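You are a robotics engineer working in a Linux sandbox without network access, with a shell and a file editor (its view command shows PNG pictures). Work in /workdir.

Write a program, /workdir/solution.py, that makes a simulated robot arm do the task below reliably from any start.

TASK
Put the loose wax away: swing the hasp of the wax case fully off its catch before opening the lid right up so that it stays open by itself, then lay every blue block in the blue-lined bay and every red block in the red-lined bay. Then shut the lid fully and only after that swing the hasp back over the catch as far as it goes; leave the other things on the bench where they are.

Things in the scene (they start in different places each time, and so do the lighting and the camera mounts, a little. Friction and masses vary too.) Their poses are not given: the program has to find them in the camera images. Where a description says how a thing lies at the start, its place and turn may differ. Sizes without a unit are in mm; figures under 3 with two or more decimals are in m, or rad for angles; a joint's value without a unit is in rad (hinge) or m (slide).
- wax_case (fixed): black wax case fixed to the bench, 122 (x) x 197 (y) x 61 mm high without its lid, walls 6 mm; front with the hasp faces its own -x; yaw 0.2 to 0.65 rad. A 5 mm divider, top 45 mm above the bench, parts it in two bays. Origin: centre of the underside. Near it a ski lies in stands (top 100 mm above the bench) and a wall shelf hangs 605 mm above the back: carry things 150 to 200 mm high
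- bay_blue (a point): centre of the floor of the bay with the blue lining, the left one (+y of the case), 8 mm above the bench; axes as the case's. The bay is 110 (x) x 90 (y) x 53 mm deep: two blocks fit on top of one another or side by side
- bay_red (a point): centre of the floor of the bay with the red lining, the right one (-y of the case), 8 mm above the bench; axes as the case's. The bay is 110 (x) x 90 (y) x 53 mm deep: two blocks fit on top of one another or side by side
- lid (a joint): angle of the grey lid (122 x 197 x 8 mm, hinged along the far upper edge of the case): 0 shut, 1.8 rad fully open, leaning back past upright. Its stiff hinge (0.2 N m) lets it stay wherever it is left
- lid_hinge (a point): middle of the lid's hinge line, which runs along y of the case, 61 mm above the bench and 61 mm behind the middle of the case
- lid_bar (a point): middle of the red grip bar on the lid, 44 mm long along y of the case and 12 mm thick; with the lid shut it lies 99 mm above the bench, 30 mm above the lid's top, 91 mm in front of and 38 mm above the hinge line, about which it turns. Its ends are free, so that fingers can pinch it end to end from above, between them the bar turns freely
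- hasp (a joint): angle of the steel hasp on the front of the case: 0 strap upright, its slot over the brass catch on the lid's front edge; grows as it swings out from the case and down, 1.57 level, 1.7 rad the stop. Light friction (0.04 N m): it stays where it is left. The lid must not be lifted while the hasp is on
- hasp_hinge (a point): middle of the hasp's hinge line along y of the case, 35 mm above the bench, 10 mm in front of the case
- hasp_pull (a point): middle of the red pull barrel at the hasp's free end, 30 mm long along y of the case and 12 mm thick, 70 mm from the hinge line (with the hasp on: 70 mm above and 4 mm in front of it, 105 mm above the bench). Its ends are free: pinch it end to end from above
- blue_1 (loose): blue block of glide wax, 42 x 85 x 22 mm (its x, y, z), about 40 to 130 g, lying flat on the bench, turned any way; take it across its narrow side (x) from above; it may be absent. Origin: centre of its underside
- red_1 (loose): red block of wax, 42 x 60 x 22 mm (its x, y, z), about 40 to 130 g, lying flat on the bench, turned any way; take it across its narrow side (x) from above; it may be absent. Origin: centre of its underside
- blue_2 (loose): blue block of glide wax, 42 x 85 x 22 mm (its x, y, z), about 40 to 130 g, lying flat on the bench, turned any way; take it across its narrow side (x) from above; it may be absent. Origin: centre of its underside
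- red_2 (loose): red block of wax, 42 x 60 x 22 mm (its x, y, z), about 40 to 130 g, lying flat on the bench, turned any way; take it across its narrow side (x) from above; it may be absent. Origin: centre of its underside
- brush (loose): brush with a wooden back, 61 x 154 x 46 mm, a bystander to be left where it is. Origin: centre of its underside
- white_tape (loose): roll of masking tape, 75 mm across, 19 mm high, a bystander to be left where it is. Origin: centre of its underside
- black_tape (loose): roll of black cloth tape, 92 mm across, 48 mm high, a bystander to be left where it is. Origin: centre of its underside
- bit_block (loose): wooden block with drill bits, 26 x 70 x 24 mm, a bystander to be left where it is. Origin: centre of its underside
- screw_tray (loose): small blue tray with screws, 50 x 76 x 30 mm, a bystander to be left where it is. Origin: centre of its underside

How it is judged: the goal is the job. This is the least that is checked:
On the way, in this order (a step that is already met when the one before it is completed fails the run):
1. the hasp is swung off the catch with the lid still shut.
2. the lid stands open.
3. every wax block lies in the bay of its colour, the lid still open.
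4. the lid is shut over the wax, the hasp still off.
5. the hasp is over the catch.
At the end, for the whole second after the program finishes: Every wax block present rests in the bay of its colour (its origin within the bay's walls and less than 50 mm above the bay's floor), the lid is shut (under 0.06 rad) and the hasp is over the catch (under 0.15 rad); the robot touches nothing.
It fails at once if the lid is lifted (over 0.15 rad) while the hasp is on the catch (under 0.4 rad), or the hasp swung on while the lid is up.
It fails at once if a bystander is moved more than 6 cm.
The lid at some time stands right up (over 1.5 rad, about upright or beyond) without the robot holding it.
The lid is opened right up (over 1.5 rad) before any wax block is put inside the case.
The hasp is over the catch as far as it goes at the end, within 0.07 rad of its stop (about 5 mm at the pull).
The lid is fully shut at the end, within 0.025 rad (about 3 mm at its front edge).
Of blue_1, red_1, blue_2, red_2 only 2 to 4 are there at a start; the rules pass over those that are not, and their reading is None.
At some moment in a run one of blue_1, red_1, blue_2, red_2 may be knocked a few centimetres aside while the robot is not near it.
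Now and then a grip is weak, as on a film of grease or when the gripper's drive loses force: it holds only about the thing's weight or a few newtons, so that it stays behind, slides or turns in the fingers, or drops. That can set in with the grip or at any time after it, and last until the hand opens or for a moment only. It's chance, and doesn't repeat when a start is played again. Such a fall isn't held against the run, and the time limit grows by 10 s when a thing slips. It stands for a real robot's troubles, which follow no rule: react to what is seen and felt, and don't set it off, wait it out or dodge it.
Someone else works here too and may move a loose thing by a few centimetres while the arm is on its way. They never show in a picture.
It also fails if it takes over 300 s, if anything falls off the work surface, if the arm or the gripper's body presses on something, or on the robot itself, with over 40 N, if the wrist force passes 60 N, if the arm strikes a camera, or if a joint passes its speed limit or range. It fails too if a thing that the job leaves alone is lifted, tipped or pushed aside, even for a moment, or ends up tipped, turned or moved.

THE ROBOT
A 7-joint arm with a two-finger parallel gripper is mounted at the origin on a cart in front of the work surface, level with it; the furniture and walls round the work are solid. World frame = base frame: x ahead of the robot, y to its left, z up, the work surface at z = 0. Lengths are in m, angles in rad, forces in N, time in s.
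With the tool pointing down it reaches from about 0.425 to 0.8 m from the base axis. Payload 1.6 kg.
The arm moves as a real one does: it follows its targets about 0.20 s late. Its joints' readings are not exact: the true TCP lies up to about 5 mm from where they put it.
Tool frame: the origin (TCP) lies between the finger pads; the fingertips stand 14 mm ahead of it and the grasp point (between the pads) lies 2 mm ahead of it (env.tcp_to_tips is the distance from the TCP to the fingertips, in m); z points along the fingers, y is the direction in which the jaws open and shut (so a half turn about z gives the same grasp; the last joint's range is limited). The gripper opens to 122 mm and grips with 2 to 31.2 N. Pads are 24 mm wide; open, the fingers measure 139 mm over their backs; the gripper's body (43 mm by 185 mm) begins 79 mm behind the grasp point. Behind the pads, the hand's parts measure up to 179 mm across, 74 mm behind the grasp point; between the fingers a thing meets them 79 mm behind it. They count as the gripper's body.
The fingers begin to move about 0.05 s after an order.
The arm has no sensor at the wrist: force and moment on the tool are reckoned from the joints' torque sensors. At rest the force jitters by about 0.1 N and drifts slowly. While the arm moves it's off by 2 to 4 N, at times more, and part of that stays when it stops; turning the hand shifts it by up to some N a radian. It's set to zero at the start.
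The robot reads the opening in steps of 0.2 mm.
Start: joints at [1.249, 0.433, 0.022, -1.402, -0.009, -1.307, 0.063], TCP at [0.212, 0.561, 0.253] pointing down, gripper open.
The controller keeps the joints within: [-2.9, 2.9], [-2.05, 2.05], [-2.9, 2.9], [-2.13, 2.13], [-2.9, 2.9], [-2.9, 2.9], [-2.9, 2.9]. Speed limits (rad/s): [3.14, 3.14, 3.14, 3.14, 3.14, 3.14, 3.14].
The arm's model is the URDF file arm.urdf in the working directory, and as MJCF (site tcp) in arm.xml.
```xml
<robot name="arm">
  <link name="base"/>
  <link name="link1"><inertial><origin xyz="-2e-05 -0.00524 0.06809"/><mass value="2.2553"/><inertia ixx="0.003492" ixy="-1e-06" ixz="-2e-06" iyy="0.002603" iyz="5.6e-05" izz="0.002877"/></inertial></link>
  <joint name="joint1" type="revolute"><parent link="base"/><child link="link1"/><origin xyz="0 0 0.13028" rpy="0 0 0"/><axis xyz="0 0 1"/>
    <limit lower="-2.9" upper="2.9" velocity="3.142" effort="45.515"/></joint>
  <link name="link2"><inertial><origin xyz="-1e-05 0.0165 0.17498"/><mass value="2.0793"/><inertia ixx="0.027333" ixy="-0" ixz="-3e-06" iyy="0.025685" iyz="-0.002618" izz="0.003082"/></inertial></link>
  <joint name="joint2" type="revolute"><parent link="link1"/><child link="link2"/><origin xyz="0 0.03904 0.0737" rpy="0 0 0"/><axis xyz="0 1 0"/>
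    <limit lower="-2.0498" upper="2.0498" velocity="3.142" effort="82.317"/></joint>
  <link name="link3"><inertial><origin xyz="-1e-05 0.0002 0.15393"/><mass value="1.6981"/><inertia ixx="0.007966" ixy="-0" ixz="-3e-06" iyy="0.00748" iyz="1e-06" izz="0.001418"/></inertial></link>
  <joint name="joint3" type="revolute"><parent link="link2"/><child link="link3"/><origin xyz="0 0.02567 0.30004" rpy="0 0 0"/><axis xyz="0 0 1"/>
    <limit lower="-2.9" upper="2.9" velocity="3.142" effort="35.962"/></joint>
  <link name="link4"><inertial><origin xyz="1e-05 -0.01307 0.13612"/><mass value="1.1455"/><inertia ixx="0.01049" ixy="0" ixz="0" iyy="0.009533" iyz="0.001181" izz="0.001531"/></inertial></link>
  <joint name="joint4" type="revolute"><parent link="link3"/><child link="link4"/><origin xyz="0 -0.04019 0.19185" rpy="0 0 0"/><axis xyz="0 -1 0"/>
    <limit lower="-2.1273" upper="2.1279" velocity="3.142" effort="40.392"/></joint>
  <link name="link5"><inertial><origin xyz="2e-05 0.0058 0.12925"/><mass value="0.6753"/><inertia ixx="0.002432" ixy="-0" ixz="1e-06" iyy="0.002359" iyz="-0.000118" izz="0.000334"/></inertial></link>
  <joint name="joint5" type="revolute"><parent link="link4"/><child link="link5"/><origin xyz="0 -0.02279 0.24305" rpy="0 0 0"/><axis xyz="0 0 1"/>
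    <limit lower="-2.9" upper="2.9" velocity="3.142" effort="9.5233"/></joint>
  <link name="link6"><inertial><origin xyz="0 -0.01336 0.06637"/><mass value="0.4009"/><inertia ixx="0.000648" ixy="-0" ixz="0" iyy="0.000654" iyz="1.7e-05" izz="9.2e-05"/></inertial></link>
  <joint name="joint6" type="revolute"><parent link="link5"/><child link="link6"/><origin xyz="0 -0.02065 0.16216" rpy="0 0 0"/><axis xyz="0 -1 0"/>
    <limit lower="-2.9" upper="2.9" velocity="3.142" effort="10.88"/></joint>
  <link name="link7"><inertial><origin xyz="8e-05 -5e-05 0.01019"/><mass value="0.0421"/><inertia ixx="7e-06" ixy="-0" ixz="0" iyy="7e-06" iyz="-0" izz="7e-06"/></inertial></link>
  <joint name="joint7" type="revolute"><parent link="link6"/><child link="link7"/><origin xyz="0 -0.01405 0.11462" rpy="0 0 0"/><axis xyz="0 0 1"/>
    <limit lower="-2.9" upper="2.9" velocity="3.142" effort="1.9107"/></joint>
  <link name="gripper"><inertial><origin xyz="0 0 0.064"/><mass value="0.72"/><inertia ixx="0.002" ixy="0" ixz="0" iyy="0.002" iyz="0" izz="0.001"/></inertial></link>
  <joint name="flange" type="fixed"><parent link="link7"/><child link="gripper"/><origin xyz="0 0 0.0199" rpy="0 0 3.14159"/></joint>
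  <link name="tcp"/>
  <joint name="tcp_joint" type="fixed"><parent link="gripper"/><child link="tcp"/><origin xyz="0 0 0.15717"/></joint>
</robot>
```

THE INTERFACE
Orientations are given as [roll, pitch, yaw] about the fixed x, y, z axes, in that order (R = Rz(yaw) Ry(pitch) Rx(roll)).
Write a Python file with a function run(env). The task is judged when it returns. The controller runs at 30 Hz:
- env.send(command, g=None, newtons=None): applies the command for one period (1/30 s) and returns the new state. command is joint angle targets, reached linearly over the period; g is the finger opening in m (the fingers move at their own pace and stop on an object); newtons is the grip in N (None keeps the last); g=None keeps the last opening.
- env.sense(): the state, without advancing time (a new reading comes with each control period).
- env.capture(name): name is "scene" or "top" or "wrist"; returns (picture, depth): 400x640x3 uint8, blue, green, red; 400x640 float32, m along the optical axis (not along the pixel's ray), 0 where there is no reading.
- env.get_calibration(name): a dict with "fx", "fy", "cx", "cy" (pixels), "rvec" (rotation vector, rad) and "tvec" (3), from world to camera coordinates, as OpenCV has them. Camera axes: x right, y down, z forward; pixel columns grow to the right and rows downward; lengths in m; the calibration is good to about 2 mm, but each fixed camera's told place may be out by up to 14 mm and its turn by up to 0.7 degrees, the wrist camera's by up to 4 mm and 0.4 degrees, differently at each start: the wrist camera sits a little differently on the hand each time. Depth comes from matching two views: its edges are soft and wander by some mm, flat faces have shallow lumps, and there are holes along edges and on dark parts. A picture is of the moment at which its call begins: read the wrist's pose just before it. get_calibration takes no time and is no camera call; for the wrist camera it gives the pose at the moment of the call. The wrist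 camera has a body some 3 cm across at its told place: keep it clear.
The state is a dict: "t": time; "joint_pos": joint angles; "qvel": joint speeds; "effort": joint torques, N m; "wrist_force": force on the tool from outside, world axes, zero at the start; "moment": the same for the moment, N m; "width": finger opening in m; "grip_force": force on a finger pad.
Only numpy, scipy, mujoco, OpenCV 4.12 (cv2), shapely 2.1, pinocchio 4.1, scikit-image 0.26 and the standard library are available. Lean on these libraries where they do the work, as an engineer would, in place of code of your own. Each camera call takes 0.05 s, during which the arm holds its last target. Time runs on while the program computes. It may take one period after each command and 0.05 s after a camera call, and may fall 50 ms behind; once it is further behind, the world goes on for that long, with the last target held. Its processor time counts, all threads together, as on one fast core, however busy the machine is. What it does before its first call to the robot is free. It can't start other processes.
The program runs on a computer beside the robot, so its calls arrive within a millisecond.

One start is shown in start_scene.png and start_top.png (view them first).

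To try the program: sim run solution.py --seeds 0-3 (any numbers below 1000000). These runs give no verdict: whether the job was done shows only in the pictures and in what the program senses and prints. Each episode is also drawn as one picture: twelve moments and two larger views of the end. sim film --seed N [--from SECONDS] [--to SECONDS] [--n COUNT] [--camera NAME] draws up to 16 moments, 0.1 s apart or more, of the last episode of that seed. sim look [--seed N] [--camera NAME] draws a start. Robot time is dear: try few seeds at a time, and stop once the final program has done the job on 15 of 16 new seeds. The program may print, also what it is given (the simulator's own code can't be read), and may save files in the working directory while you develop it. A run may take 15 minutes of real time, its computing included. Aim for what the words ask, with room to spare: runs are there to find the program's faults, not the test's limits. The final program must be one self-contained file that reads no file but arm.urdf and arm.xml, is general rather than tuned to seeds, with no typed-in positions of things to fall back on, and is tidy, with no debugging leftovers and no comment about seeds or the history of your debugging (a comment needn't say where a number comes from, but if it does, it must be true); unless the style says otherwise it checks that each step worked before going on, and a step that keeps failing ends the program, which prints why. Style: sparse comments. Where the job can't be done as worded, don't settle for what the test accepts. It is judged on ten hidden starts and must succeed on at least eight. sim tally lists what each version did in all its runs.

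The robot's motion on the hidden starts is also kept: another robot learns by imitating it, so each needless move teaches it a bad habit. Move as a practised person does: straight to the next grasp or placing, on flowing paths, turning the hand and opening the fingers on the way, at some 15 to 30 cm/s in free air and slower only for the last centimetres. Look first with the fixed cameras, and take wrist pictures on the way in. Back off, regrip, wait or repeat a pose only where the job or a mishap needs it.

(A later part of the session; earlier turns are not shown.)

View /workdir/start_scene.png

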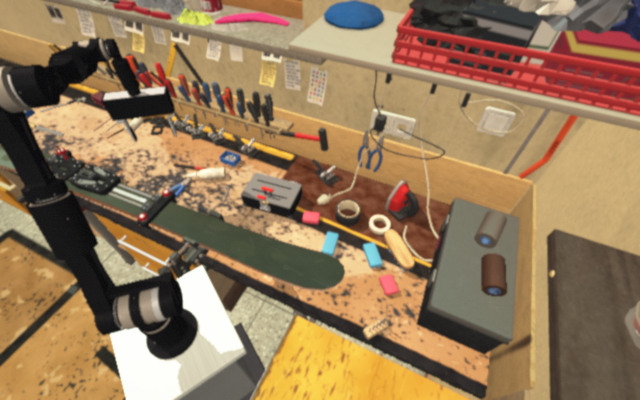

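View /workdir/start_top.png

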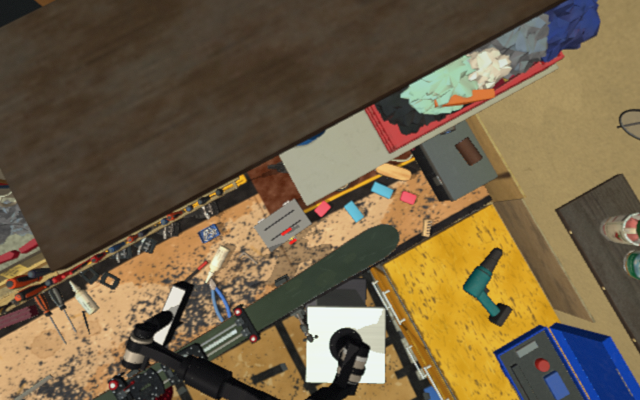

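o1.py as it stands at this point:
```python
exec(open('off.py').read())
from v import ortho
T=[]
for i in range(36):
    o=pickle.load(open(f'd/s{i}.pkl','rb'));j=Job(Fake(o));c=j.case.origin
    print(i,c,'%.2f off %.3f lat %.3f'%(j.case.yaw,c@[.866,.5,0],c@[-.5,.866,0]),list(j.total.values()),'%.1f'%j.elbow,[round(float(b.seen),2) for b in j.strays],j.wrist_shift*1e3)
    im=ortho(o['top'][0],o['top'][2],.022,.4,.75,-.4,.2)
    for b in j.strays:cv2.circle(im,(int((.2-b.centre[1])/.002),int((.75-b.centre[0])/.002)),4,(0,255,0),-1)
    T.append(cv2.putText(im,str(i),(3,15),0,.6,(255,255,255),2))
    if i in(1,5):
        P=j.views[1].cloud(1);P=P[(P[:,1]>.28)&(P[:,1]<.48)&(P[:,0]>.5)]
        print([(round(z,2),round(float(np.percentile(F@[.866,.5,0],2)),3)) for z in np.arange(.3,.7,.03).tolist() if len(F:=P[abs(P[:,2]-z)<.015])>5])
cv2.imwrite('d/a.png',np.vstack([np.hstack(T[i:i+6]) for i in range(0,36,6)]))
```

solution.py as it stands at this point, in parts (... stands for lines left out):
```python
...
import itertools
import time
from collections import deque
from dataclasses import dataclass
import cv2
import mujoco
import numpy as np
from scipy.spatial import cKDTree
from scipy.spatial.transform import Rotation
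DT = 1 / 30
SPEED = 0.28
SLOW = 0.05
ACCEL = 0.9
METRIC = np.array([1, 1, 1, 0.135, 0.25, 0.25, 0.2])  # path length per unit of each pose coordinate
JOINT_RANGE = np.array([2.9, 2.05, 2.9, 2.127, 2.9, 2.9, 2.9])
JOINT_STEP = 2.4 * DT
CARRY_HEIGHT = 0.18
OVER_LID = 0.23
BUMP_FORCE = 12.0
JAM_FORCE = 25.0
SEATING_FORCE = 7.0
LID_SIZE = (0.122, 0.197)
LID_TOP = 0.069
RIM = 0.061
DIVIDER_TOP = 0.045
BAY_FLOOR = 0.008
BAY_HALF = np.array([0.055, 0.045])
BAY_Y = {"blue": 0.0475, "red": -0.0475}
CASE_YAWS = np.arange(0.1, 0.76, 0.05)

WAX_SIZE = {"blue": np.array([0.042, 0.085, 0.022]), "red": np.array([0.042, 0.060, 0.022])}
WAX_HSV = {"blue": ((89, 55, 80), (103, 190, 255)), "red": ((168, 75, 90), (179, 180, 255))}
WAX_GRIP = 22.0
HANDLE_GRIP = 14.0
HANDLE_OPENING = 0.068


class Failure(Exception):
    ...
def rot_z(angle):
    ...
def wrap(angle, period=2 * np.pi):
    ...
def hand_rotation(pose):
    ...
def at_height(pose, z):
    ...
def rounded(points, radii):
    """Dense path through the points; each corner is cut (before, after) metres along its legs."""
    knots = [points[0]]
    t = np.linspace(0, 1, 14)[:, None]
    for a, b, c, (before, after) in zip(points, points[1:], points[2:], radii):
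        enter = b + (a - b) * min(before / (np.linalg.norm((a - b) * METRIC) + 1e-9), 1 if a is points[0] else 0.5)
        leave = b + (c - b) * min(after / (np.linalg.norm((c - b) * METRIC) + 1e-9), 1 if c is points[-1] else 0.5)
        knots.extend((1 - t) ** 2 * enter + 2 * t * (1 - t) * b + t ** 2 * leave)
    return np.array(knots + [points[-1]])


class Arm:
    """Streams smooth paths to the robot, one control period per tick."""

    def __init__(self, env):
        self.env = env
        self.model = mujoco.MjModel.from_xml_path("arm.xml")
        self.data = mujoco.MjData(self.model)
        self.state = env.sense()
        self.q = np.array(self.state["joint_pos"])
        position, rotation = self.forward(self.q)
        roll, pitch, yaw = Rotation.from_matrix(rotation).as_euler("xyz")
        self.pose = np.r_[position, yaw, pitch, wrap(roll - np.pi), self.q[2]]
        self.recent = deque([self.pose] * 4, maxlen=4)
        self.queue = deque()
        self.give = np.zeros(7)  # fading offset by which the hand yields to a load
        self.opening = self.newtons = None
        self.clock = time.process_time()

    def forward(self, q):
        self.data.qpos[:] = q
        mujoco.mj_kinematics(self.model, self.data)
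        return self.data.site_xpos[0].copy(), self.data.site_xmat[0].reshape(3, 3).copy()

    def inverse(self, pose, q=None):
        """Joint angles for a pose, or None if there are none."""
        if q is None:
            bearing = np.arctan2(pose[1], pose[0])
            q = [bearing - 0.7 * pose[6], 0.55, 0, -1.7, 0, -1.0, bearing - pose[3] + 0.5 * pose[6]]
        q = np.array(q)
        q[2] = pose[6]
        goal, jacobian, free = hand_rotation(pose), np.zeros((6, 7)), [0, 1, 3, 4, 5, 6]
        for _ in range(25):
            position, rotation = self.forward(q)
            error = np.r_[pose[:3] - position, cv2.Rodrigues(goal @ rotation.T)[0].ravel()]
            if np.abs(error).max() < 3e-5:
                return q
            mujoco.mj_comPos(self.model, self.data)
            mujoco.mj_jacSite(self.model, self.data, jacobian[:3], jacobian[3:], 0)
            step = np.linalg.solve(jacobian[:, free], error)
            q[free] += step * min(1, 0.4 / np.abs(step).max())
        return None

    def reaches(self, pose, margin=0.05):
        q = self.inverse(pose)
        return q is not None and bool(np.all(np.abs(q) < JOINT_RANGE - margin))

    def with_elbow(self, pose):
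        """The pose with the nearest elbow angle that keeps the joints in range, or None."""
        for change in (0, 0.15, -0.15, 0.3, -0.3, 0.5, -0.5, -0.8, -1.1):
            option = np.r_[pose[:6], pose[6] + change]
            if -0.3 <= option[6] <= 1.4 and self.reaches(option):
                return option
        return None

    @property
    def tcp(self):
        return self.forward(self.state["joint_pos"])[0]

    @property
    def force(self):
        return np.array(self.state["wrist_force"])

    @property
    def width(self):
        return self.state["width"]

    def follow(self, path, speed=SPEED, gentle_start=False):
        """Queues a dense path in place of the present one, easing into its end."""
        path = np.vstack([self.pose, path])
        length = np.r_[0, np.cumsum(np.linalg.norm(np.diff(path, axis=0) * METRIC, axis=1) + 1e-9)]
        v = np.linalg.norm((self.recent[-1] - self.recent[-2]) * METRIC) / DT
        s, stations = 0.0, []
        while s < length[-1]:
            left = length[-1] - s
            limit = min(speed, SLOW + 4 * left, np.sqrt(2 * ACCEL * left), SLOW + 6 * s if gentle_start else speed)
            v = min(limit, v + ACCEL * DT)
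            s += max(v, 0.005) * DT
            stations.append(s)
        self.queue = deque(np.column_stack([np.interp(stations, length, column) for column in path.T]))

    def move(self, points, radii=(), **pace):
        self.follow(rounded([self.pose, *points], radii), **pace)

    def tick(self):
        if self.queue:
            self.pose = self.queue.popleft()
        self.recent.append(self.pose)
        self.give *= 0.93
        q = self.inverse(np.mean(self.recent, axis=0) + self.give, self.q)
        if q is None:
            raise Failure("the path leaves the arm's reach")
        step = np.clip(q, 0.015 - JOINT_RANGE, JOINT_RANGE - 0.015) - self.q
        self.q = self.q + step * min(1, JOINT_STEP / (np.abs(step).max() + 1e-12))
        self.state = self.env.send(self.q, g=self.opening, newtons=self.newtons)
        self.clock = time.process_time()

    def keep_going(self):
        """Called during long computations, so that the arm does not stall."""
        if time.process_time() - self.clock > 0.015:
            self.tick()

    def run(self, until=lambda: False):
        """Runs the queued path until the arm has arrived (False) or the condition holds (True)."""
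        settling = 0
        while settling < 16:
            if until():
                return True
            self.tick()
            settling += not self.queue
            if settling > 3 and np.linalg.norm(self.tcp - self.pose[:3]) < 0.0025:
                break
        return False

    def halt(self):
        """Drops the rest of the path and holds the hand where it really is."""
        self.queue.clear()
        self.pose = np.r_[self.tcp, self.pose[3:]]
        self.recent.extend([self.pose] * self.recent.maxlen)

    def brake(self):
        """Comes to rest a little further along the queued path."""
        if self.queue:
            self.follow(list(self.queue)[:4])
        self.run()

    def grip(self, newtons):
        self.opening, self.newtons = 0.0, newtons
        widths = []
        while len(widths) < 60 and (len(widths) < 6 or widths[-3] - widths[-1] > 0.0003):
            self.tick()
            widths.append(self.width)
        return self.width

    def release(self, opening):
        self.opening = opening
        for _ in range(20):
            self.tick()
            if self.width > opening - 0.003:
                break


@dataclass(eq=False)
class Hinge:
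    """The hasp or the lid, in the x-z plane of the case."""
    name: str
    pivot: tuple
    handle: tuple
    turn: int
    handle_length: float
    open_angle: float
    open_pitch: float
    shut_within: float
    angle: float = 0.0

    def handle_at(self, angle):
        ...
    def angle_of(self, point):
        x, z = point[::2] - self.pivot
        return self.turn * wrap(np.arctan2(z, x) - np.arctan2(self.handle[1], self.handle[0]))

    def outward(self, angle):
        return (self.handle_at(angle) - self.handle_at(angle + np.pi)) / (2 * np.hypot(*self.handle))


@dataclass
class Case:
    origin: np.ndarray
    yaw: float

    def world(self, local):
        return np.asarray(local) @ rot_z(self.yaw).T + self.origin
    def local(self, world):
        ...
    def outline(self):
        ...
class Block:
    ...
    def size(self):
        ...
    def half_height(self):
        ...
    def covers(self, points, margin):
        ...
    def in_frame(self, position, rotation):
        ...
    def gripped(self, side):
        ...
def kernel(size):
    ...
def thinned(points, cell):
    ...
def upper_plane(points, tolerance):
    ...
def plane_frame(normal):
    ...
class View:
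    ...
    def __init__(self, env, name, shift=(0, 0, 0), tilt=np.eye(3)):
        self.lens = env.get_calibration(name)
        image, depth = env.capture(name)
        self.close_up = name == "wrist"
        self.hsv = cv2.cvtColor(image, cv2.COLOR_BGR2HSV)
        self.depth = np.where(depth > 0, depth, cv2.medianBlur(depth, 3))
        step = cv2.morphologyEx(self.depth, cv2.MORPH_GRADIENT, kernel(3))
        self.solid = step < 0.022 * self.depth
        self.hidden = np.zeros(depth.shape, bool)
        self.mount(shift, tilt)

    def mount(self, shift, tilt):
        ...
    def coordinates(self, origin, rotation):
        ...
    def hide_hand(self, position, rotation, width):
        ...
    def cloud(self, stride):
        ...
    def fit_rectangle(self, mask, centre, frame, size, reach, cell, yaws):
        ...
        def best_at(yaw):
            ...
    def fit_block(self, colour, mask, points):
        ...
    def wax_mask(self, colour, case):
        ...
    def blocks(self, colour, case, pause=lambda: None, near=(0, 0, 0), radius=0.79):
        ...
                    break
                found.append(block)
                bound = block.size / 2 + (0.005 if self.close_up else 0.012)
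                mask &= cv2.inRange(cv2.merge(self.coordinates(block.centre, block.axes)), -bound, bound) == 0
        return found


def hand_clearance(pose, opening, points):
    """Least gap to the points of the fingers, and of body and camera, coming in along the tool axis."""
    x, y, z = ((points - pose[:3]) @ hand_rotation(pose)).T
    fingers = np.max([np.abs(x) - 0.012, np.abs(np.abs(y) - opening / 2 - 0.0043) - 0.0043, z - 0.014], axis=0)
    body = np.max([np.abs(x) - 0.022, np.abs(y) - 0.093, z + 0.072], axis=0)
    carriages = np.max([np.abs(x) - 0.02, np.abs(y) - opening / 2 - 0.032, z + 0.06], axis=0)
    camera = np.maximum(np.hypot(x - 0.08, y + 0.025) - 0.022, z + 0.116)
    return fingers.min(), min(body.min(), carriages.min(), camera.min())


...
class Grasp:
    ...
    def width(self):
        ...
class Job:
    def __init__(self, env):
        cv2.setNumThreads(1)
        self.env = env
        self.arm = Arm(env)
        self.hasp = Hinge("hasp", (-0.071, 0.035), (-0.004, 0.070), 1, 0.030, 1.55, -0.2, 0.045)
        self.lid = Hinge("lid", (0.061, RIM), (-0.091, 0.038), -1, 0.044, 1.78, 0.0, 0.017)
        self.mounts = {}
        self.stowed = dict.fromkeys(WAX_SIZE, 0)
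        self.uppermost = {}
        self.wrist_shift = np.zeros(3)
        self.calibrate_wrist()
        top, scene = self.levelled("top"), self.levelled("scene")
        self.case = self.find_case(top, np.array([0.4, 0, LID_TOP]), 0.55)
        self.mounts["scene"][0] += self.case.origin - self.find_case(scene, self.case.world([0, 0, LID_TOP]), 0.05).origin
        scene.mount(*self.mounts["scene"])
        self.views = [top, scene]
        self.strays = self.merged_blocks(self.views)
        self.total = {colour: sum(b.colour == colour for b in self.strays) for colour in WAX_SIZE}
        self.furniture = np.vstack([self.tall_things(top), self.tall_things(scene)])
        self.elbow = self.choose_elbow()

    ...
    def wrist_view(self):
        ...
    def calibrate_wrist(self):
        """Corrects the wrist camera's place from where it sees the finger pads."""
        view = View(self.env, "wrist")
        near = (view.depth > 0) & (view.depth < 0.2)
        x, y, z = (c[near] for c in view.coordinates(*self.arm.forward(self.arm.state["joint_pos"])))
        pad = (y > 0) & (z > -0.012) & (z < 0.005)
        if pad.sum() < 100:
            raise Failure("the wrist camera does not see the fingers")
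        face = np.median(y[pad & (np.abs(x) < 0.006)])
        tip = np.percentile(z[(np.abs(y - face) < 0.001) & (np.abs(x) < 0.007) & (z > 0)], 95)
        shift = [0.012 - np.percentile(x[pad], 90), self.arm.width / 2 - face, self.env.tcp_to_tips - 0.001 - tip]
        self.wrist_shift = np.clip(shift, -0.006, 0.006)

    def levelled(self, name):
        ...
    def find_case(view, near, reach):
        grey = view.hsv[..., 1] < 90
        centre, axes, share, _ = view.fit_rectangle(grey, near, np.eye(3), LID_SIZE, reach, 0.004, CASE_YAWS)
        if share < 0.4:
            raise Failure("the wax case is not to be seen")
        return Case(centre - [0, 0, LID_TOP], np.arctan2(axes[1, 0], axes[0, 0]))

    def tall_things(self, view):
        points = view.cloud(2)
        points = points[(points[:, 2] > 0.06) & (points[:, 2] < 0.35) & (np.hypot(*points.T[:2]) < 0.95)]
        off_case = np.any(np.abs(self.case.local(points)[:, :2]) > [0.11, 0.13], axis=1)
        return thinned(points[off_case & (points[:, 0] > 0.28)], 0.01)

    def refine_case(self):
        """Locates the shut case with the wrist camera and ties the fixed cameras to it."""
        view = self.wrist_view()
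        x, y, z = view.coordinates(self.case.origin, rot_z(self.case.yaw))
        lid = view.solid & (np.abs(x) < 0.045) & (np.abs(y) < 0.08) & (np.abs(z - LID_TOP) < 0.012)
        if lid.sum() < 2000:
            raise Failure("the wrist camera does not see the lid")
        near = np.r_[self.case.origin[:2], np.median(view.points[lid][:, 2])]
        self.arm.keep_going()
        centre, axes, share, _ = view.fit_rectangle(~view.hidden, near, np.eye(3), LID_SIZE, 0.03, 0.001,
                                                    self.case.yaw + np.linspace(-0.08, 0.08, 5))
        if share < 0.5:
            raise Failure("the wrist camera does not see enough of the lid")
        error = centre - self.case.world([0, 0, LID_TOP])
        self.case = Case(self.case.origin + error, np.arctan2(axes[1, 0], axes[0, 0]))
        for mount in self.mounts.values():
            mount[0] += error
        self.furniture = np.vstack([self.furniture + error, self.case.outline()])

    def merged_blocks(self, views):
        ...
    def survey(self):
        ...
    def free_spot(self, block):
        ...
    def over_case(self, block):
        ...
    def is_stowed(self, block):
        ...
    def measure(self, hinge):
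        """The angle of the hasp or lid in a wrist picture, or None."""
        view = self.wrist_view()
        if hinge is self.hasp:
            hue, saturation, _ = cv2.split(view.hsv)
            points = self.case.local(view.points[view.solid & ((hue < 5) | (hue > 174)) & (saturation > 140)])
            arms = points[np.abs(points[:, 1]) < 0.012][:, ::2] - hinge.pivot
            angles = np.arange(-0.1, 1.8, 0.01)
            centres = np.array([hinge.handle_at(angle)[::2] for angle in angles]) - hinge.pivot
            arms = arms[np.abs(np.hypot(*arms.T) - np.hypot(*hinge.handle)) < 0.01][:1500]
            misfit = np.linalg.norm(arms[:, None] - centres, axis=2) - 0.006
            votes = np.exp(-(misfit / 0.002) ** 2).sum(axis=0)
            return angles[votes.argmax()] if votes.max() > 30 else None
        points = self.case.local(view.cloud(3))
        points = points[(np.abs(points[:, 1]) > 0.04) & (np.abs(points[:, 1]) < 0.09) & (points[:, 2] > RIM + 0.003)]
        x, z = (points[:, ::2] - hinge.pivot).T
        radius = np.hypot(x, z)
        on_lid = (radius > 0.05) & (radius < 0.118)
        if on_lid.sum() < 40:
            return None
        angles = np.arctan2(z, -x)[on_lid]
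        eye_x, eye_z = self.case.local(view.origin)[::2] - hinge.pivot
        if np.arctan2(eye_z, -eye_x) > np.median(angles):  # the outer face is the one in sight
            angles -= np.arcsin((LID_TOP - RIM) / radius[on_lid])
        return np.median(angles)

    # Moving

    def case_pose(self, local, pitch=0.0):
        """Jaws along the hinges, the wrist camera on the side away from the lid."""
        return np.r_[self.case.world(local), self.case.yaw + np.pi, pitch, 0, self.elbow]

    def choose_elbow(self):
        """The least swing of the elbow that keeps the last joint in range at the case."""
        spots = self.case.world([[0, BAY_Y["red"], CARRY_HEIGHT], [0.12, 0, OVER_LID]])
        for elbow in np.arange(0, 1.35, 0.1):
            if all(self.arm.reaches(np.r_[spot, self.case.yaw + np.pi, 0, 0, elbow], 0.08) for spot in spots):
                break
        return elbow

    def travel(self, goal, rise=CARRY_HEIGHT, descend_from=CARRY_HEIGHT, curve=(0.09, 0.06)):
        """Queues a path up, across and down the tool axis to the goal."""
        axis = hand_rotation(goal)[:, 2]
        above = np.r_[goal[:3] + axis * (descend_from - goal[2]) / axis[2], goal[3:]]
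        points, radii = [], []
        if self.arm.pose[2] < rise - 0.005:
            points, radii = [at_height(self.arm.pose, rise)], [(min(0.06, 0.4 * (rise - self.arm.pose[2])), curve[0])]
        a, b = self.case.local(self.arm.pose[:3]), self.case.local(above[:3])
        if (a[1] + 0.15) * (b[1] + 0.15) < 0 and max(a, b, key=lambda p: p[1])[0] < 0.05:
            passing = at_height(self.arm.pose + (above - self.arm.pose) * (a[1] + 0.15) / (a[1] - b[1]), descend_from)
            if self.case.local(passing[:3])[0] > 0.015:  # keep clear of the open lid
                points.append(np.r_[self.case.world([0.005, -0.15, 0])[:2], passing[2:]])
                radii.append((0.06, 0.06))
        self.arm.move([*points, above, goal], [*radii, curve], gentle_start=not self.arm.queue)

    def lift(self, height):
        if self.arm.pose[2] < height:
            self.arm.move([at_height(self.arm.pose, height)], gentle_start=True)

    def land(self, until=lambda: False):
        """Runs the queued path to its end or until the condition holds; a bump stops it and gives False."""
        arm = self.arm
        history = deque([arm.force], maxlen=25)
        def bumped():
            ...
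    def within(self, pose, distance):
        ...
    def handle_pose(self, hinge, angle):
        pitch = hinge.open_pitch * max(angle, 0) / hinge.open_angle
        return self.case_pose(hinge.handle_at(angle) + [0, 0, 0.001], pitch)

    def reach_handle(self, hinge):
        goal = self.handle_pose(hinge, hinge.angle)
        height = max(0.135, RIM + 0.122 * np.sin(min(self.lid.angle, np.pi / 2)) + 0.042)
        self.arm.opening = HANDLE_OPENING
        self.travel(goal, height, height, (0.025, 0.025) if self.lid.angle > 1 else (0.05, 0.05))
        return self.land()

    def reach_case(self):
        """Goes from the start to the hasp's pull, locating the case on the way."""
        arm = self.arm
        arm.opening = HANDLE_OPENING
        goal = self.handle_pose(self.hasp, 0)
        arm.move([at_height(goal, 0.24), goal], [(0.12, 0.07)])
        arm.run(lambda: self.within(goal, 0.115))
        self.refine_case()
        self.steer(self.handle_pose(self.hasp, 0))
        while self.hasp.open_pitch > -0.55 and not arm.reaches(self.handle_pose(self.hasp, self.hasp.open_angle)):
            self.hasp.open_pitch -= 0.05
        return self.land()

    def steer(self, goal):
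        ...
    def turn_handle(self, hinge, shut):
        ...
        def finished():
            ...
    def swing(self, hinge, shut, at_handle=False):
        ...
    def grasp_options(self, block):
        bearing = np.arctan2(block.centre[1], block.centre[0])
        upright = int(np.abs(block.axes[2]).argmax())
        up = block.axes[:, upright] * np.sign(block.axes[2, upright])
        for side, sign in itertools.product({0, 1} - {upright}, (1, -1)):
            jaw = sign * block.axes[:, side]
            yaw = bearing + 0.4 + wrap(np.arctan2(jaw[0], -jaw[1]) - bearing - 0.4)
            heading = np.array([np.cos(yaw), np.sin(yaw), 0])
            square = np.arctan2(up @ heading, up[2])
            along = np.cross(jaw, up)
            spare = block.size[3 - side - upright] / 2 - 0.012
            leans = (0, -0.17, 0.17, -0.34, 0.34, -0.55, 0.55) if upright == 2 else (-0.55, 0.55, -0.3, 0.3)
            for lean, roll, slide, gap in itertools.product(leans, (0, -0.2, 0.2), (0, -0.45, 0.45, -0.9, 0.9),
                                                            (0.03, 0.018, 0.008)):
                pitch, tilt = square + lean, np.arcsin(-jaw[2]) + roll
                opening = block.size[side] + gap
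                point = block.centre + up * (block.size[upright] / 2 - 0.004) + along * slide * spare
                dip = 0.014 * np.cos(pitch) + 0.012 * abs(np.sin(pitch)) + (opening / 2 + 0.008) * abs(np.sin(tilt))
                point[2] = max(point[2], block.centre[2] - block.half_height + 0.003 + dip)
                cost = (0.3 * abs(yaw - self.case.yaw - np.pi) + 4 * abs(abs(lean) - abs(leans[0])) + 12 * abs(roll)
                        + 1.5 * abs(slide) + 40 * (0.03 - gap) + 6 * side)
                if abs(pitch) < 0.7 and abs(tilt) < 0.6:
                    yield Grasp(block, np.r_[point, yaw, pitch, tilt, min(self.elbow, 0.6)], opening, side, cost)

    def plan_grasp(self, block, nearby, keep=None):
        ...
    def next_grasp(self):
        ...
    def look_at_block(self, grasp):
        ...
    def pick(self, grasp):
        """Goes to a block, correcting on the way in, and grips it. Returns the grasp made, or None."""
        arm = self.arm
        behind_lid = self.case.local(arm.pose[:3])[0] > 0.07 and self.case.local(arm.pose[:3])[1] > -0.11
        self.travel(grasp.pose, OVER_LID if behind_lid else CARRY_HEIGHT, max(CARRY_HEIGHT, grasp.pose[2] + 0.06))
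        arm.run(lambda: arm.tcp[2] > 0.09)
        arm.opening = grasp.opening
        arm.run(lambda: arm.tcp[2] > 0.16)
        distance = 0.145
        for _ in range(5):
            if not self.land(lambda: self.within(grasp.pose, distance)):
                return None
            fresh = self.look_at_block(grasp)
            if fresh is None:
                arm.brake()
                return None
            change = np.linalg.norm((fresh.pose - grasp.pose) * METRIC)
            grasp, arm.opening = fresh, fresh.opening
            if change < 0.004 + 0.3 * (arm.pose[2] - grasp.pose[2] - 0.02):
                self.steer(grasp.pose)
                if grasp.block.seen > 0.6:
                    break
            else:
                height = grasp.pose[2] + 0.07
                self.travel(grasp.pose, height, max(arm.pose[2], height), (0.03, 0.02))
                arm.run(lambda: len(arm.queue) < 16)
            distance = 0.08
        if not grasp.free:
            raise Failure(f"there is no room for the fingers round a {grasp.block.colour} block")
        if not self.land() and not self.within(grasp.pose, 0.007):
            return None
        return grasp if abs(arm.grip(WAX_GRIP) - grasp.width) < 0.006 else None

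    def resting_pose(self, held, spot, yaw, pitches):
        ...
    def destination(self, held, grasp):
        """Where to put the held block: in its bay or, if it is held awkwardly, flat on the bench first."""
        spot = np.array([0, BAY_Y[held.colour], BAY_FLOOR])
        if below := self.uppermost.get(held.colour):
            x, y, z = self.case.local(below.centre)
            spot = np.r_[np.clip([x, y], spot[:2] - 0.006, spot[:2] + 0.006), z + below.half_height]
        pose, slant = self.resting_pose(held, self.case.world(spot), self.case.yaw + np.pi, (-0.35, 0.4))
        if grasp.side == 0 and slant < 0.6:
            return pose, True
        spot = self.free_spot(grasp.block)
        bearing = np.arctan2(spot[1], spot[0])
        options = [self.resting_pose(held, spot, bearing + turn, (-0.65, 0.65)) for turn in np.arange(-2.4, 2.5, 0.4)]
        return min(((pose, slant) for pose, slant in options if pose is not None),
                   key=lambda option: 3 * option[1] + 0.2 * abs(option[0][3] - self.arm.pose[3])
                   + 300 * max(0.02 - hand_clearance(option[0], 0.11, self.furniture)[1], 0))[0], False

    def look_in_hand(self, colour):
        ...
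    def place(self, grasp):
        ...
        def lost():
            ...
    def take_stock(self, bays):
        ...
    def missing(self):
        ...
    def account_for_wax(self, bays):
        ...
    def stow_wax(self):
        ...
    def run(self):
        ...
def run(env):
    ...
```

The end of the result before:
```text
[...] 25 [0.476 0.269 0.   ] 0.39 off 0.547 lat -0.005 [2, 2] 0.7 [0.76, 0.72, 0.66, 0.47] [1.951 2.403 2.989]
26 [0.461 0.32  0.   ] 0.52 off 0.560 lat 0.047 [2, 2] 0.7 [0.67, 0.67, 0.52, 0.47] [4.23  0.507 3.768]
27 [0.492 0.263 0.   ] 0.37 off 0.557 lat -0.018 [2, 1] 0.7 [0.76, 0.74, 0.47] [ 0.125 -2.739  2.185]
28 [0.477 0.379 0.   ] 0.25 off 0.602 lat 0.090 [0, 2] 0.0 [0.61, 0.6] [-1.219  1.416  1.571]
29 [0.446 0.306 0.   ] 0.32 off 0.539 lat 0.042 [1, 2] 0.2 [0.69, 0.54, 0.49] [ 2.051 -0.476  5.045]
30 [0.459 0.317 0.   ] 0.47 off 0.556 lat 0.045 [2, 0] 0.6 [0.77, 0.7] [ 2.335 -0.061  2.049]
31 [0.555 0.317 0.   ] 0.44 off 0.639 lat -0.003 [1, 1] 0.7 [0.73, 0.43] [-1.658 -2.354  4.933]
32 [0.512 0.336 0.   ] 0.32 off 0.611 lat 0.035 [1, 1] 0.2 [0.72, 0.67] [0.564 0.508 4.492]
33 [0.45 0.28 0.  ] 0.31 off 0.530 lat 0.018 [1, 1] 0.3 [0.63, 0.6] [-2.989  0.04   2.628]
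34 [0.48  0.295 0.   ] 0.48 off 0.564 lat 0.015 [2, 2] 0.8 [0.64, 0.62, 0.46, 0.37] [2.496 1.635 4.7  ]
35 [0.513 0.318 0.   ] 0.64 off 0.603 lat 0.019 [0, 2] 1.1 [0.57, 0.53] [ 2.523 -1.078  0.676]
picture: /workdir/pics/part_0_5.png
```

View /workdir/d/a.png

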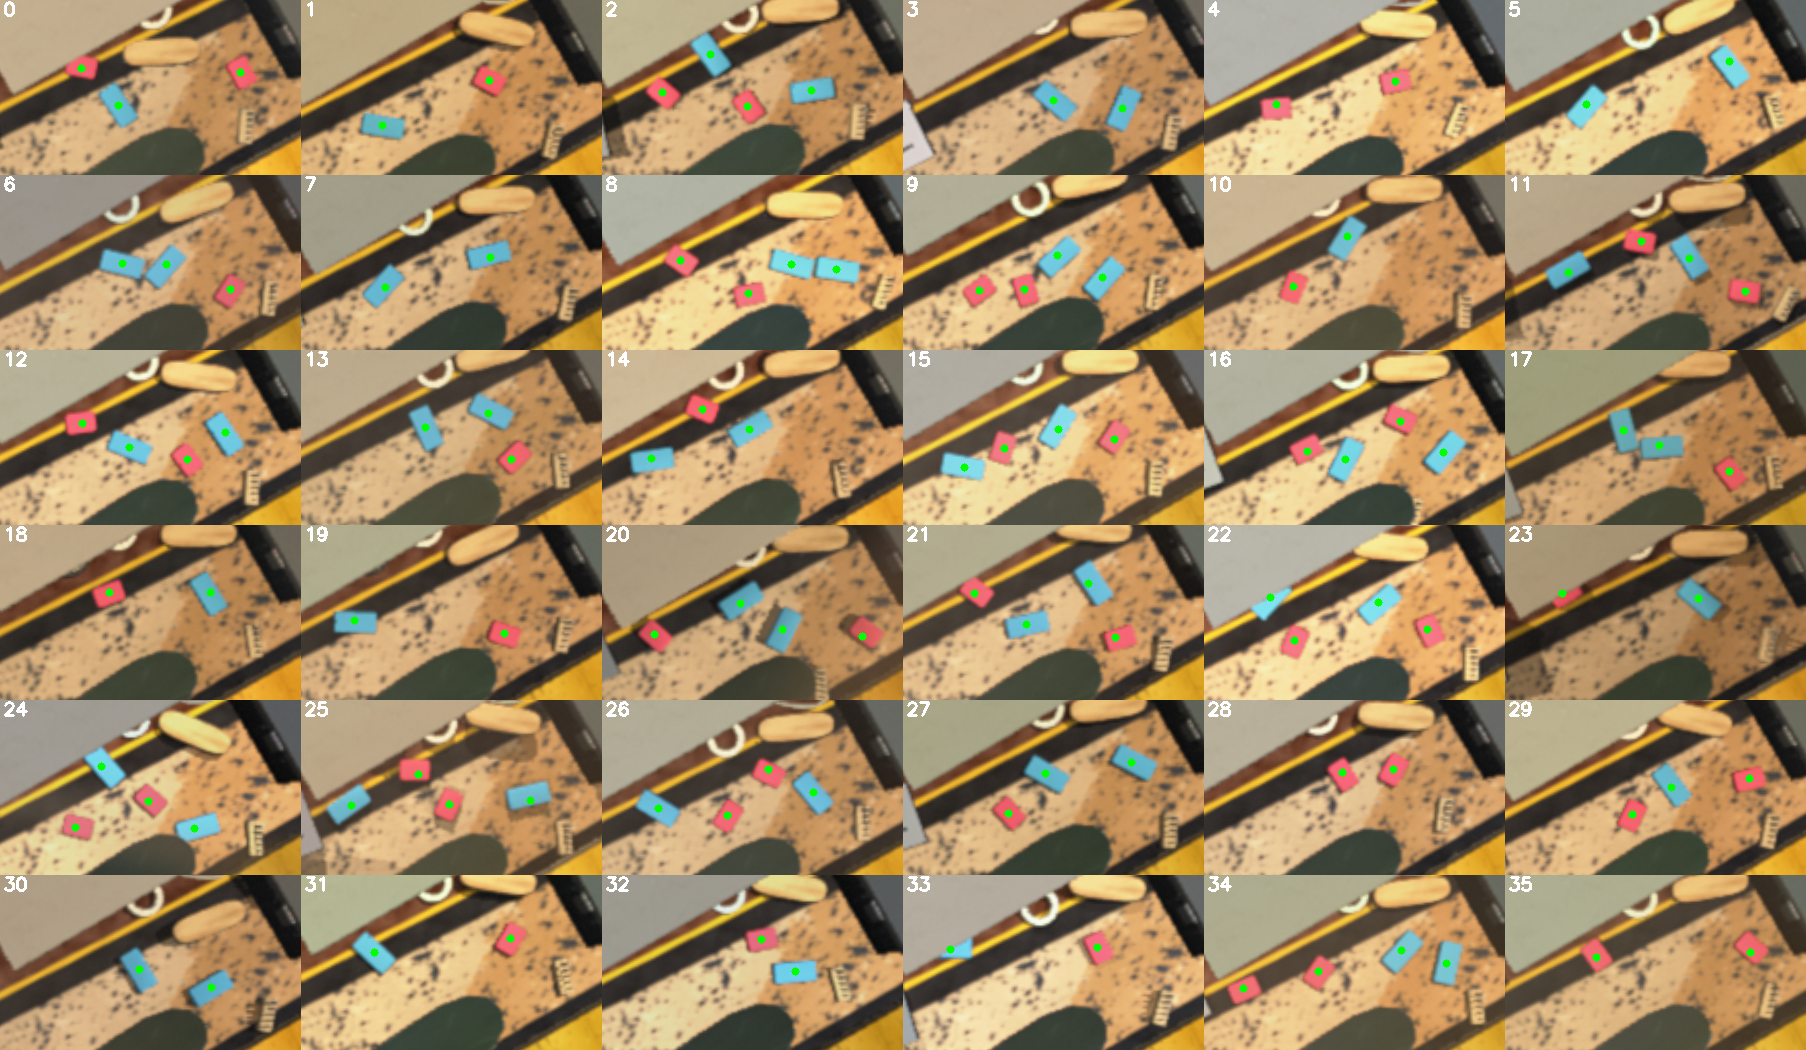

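```bash
cd /workdir; cat > ed.py <<'E'
s=open('solution.py').read()
def R(a,b):
    global s
    assert s.count(a)==1,(a,s.count(a)); s=s.replace(a,b)
def B(a,b,c):
    global s
    i=s.index(a);j=s.index(b,i);s=s[:i]+c+s[j:]
def W(): open('solution.py','w').write(s)
E
python - <<'E'
exec(open('ed.py').read())
R('''    open_angle: float
    open_pitch: float
    shut_within: float
''','''    shut_within: float
    open_angle: float = 0.0
    pitches: tuple = (0.0, 0.0)  # of the hand, shut and open
''')
R("0.030, 1.55, -0.2, 0.045","0.030, 0.04");R("0.044, 1.78, 0.0, 0.017","0.044, 0.015")
B("def hand_clearance","@dataclass\nclass Grasp",'''def hand_clearance(pose, opening, points, sweep=0.15):
    """Least gap to the points of the fingers, and of the rest of the hand, swept back along the tool axis."""
    x, y, z = ((points - pose[:3]) @ hand_rotation(pose)).T

    def gap(front, back, *sides):
        return np.max([z - front, back - sweep - z, *sides], axis=0).min()

    fingers = gap(0.014, -0.06, np.abs(x) - 0.012, np.abs(np.abs(y) - opening / 2 - 0.0043) - 0.0043)
    carriages = gap(-0.06, -0.072, np.abs(x) - 0.02, np.abs(y) - opening / 2 - 0.032)
    body = gap(-0.072, -0.145, np.abs(x) - 0.022, np.abs(y) - 0.093)
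    camera = gap(-0.116, -0.16, np.hypot(x - 0.08, y + 0.025) - 0.022)
    wrist = gap(-0.145, -0.34, np.hypot(x, y) - 0.05)
    return fingers, min(carriages, body, camera, wrist)


''')
B("        self.furniture = np.vstack([self.tall","    # Seeing",'''        things = np.vstack([self.surroundings(view) for view in self.views])
        self.furniture = things[things[:, 2] > 0.06]
        self.wrist_turn, self.elbow = self.choose_posture()
        self.choose_swing(self.hasp, things, [(angle, (lean + 0.2, lean)) for angle in (1.55, 1.4, 1.25)
                                              for lean in (-0.2, -0.3, -0.4, -0.5)])
        self.choose_swing(self.lid, things, [(1.78, (0, 0.08)), (1.74, (0, 0.18)), (1.69, (0, 0.25)), (1.63, (0, 0.32))])

''')
B("    def tall_things","    def refine_case",'''    def surroundings(self, view):
        points = view.cloud(1)
        points = points[(points[:, 2] > 0.025) & (points[:, 2] < 0.55) & (np.hypot(*points.T[:2]) < 0.95)]
        off_case = np.any(np.abs(self.case.local(points)[:, :2]) > [0.11, 0.13], axis=1)
        off_robot = (points[:, 0] > 0.35) | (points[:, 2] < 0.15)
        return thinned(points[off_case & off_robot & (points[:, 0] > 0.15)], 0.01)

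''')
B("    def case_pose","    def travel",'''    def case_pose(self, local, pitch=0.0):
        """Jaws along the hinges, the wrist camera on the side away from the lid."""
        return np.r_[self.case.world(local), self.case.yaw + self.wrist_turn * np.pi, pitch, 0, self.elbow]

    def choose_posture(self):
        """The way to turn the hand, and the least swing of the elbow, that keep joint 7 in range at the case."""
        spots = self.case.world([[0, y, CARRY_HEIGHT] for y in BAY_Y.values()] + [[0.12, 0, OVER_LID], [-0.03, 0, 0.17]])
        for elbow, turn in itertools.product(np.arange(0, 1.35, 0.1), (-1, 1)):
            if all(self.arm.reaches(np.r_[spot, self.case.yaw + turn * np.pi, 0, 0, turn * elbow], 0.07) for spot in spots):
                return turn, turn * elbow
        raise Failure("the case is out of reach")

    def choose_swing(self, hinge, things, options):
        """Takes the first (open angle, pitches) that leaves the hand room, or else the roomiest."""
        things = things[np.linalg.norm(things[:, :2] - self.case.origin[:2], axis=1) < 0.35]

        def room(option):
            hinge.open_angle, hinge.pitches = option
            poses = [self.handle_pose(hinge, angle) for angle in np.linspace(0, hinge.open_angle, 5)]
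            poses += [at_height(poses[-1], poses[-1][2] + rise) for rise in (0.04, 0.08)]
            if not all(self.arm.reaches(pose, 0.06) for pose in poses):
                return -np.inf
            return min(0.02, *(min(hand_clearance(pose, HANDLE_OPENING, things, 0)) for pose in poses))

        best = max(options, key=room)
        if room(best) == -np.inf:
            raise Failure(f"the {hinge.name} is out of reach")
        hinge.open_angle, hinge.pitches = best

''')
R("curve=(0.09, 0.06)):","curve=(0.09, 0.06), along_tool=False):")
R('''across and down the tool axis to the goal."""
        axis = hand_rotation(goal)[:, 2]
''','''across and down to the goal."""
        axis = hand_rotation(goal)[:, 2] if along_tool else np.array([0, 0, -1])
''')
R("max(CARRY_HEIGHT, grasp.pose[2] + 0.06))","max(CARRY_HEIGHT, grasp.pose[2] + 0.06),\n                    along_tool=True)")
R("(0.03, 0.02))","(0.03, 0.02), along_tool=True)")
B("        while self.hasp.open_pitch","        return self.land()","")
R("pitch = hinge.open_pitch * max(angle, 0) / hinge.open_angle","pitch = np.interp(angle, (0, hinge.open_angle), hinge.pitches)")
R("0.5, -0.5, -0.8, -1.1):","0.5, -0.5, 0.8, -0.8):");R("-0.3 <= option[6] <= 1.4","abs(option[6]) < 1.4")
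R("        bearing = np.arctan2(block.centre[1], block.centre[0])","        bearing = np.arctan2(block.centre[1], block.centre[0])\n        elbow = np.clip(self.elbow, -0.7, 0.7)")
R("bearing + 0.4 + wrap(np.arctan2(jaw[0], -jaw[1]) - bearing - 0.4)","bearing + elbow / 2 + wrap(np.arctan2(jaw[0], -jaw[1]) - bearing - elbow / 2)")
R("min(self.elbow, 0.6)","elbow")
R("abs(yaw - self.case.yaw - np.pi)","abs(yaw - self.case_heading)")
R("self.case.world(spot), self.case.yaw + np.pi,","self.case.world(spot), self.case_heading,")
B("    def case_pose","    def choose_posture",'''    @property
    def case_heading(self):
        """Yaw of the hand at the case: jaws along the hinges, the wrist camera away from the lid."""
        return self.case.yaw + self.wrist_turn * np.pi

    def case_pose(self, local, pitch=0.0):
        return np.r_[self.case.world(local), self.case_heading, pitch, 0, self.elbow]

''')
R("np.clip(shift, -0.006, 0.006)","np.clip(shift, -0.008, 0.008)")
R('''WAX_HSV = {"blue": ((89, 55, 80), (103, 190, 255)), "red": ((168, 75, 90), (179, 180, 255))}''','''WAX_HSV = {"blue": ((89, 55, 70), (103, 190, 255)), "red": ((168, 75, 80), (180, 178, 255))}
HANDLE_HSV = ((175, 140, 0), (184, 255, 255))''')
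R("        self.depth = np.where","        self.hsv[..., 0] += (self.hsv[..., 0] < 40) * np.uint8(180)  # reds in one unbroken range\n        self.depth = np.where")
B("            hue, saturation, _ =","            arms =","            points = self.case.local(view.points[view.solid & (cv2.inRange(view.hsv, *HANDLE_HSV) > 0)])\n")
W()
E
cat > o2.py <<'E'
exec(open('off.py').read())
for i in range(36):
    o=pickle.load(open(f'd/s{i}.pkl','rb'))
    try:j=Job(Fake(o))
    except Failure as f:print(i,f);continue
    c=j.case.origin;T=np.vstack([j.surroundings(v) for v in j.views])
    print(i,c,'%.2f'%j.case.yaw,list(j.total.values()),'%.1f'%j.elbow,'minseen %.2f'%min(b.seen for b in j.strays),*[(h.open_angle,h.pitches[1],np.array(hand_clearance(j.handle_pose(h,h.open_angle),.068,T,0))) for h in (j.hasp,j.lid)])
E
python o2.py
```

```text
0 [0.494 0.316 0.   ] 0.22 [1, 2] 0.0 minseen 0.57 (1.55, -0.2, array([0.059, 0.041])) (1.78, 0.08, array([0.045, 0.03 ]))
1 [0.448 0.316 0.   ] 0.64 [1, 1] -0.9 minseen 0.53 (1.55, -0.2, array([0.024, 0.021])) (1.78, 0.08, array([0.079, 0.059]))
2 [0.48  0.292 0.   ] 0.24 [2, 2] 0.1 minseen 0.62 (1.55, -0.2, array([0.038, 0.028])) (1.78, 0.08, array([0.062, 0.046]))
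3 [0.453 0.251 0.   ] 0.47 [2, 0] -1.0 minseen 0.68 (1.25, -0.5, array([0.015, 0.045])) (1.78, 0.08, array([0.084, 0.074]))
4 [0.482 0.339 0.   ] 0.23 [0, 2] 0.0 minseen 0.52 (1.55, -0.2, array([0.064, 0.051])) (1.63, 0.32, array([0.036, 0.028]))
5 [0.531 0.311 0.   ] 0.31 [2, 0] 0.3 minseen 0.66 (1.55, -0.2, array([0.092, 0.07 ])) (1.78, 0.08, array([0.034, 0.028]))
6 [0.5   0.336 0.   ] 0.37 [2, 1] 0.3 minseen 0.61 (1.55, -0.2, array([0.087, 0.066])) (1.63, 0.32, array([0.026, 0.027]))
7 [0.481 0.304 0.   ] 0.29 [2, 0] 0.2 minseen 0.69 (1.55, -0.2, array([0.043, 0.04 ])) (1.78, 0.08, array([0.049, 0.027]))
8 [0.486 0.369 0.   ] 0.56 [2, 2] 0.6 minseen 0.48 (1.55, -0.2, array([0.087, 0.078])) (1.63, 0.32, array([0.032, 0.026]))
9 [0.544 0.341 0.   ] 0.56 [2, 2] 0.8 minseen 0.53 (1.55, -0.2, array([0.113, 0.089])) (1.63, 0.32, array([0.013, 0.02 ]))
10 [0.495 0.354 0.   ] 0.29 [1, 1] 0.0 minseen 0.48 (1.55, -0.2, array([0.073, 0.059])) (1.63, 0.32, array([0.023, 0.024]))
11 [0.509 0.312 0.   ] 0.23 [2, 2] 0.1 minseen 0.65 (1.55, -0.2, array([0.083, 0.062])) (1.78, 0.08, array([0.046, 0.033]))
12 [0.52  0.328 0.   ] 0.29 [2, 2] 0.2 minseen 0.56 (1.55, -0.2, array([0.073, 0.063])) (1.78, 0.08, array([0.034, 0.027]))
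13 [0.488 0.332 0.   ] 0.29 [2, 1] 0.1 minseen 0.61 (1.55, -0.2, array([0.056, 0.041])) (1.74, 0.18, array([0.046, 0.024]))
14 [0.502 0.323 0.   ] 0.59 [2, 1] -0.9 minseen 0.71 (1.55, -0.2, array([0.08, 0.07])) (1.69, 0.25, array([0.044, 0.042]))
15 [0.502 0.345 0.   ] 0.21 [2, 2] 0.0 minseen 0.59 (1.55, -0.2, array([0.081, 0.062])) (1.63, 0.32, array([0.027, 0.015]))
16 [0.508 0.268 0.   ] 0.32 [2, 2] 0.5 minseen 0.58 (1.55, -0.2, array([0.064, 0.052])) (1.78, 0.08, array([0.051, 0.039]))
17 [0.448 0.276 0.   ] 0.37 [2, 1] 0.5 minseen 0.51 (1.55, -0.4, array([0.016, 0.031])) (1.78, 0.08, array([0.076, 0.051]))
18 [0.506 0.365 0.   ] 0.22 [1, 1] 0.0 minseen 0.67 (1.55, -0.2, array([0.089, 0.056])) (1.63, 0.32, array([0.023, 0.01 ]))
19 [0.503 0.365 0.   ] 0.23 [1, 1] 0.0 minseen 0.53 (1.55, -0.2, array([0.085, 0.061])) (1.63, 0.32, array([0.026, 0.015]))
20 [0.468 0.279 0.   ] 0.44 [2, 2] 0.7 minseen 0.67 (1.55, -0.4, array([0.048, 0.046])) (1.78, 0.08, array([0.06 , 0.048]))
21 [0.489 0.378 0.   ] 0.25 [2, 2] 0.0 minseen 0.52 (1.55, -0.2, array([0.066, 0.055])) (1.63, 0.32, array([0.028, 0.028]))
22 [0.502 0.336 0.   ] 0.47 [2, 2] 0.6 minseen 0.53 (1.55, -0.2, array([0.086, 0.07 ])) (1.63, 0.32, array([0.033, 0.035]))
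23 [0.476 0.304 0.   ] 0.22 [1, 1] 0.0 minseen 0.63 (1.55, -0.2, array([0.049, 0.037])) (1.78, 0.08, array([0.055, 0.026]))
24 [0.515 0.319 0.   ] 0.42 [2, 2] 0.6 minseen 0.52 (1.55, -0.2, array([0.092, 0.062])) (1.78, 0.08, array([0.04 , 0.032]))
25 [0.476 0.269 0.   ] 0.39 [2, 2] 0.6 minseen 0.54 (1.55, -0.3, array([0.04 , 0.042])) (1.78, 0.08, array([0.057, 0.04 ]))
26 [0.461 0.32  0.   ] 0.52 [2, 2] 0.7 minseen 0.52 (1.55, -0.3, array([0.052, 0.046])) (1.78, 0.08, array([0.05, 0.04]))
27 [0.492 0.263 0.   ] 0.37 [2, 1] 0.6 minseen 0.56 (1.55, -0.3, array([0.047, 0.036])) (1.78, 0.08, array([0.066, 0.047]))
28 [0.477 0.379 0.   ] 0.25 [0, 2] 0.0 minseen 0.62 (1.55, -0.2, array([0.078, 0.06 ])) (1.63, 0.32, array([0.03 , 0.024]))
29 [0.446 0.306 0.   ] 0.32 [1, 2] 0.2 minseen 0.58 (1.55, -0.3, array([0.043, 0.034])) (1.78, 0.08, array([0.062, 0.043]))
30 [0.459 0.317 0.   ] 0.47 [2, 0] 0.6 minseen 0.70 (1.55, -0.3, array([0.052, 0.05 ])) (1.78, 0.08, array([0.049, 0.029]))
31 [0.555 0.317 0.   ] 0.44 [1, 1] 0.7 minseen 0.47 (1.55, -0.2, array([0.102, 0.078])) (1.63, 0.32, array([0.035, 0.022]))
32 [0.512 0.336 0.   ] 0.32 [1, 1] 0.2 minseen 0.67 (1.55, -0.2, array([0.078, 0.06 ])) (1.78, 0.08, array([0.038, 0.024]))
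33 [0.45 0.28 0.  ] 0.31 [1, 1] 0.3 minseen 0.60 (1.25, -0.4, array([0.019, 0.046])) (1.78, 0.08, array([0.083, 0.05 ]))
34 [0.48  0.295 0.   ] 0.48 [2, 2] 0.8 minseen 0.51 (1.55, -0.3, array([0.068, 0.054])) (1.78, 0.08, array([0.048, 0.026]))
35 [0.513 0.318 0.   ] 0.64 [0, 2] -0.8 minseen 0.58 (1.55, -0.2, array([0.082, 0.069])) (1.69, 0.25, array([0.031, 0.036]))
```

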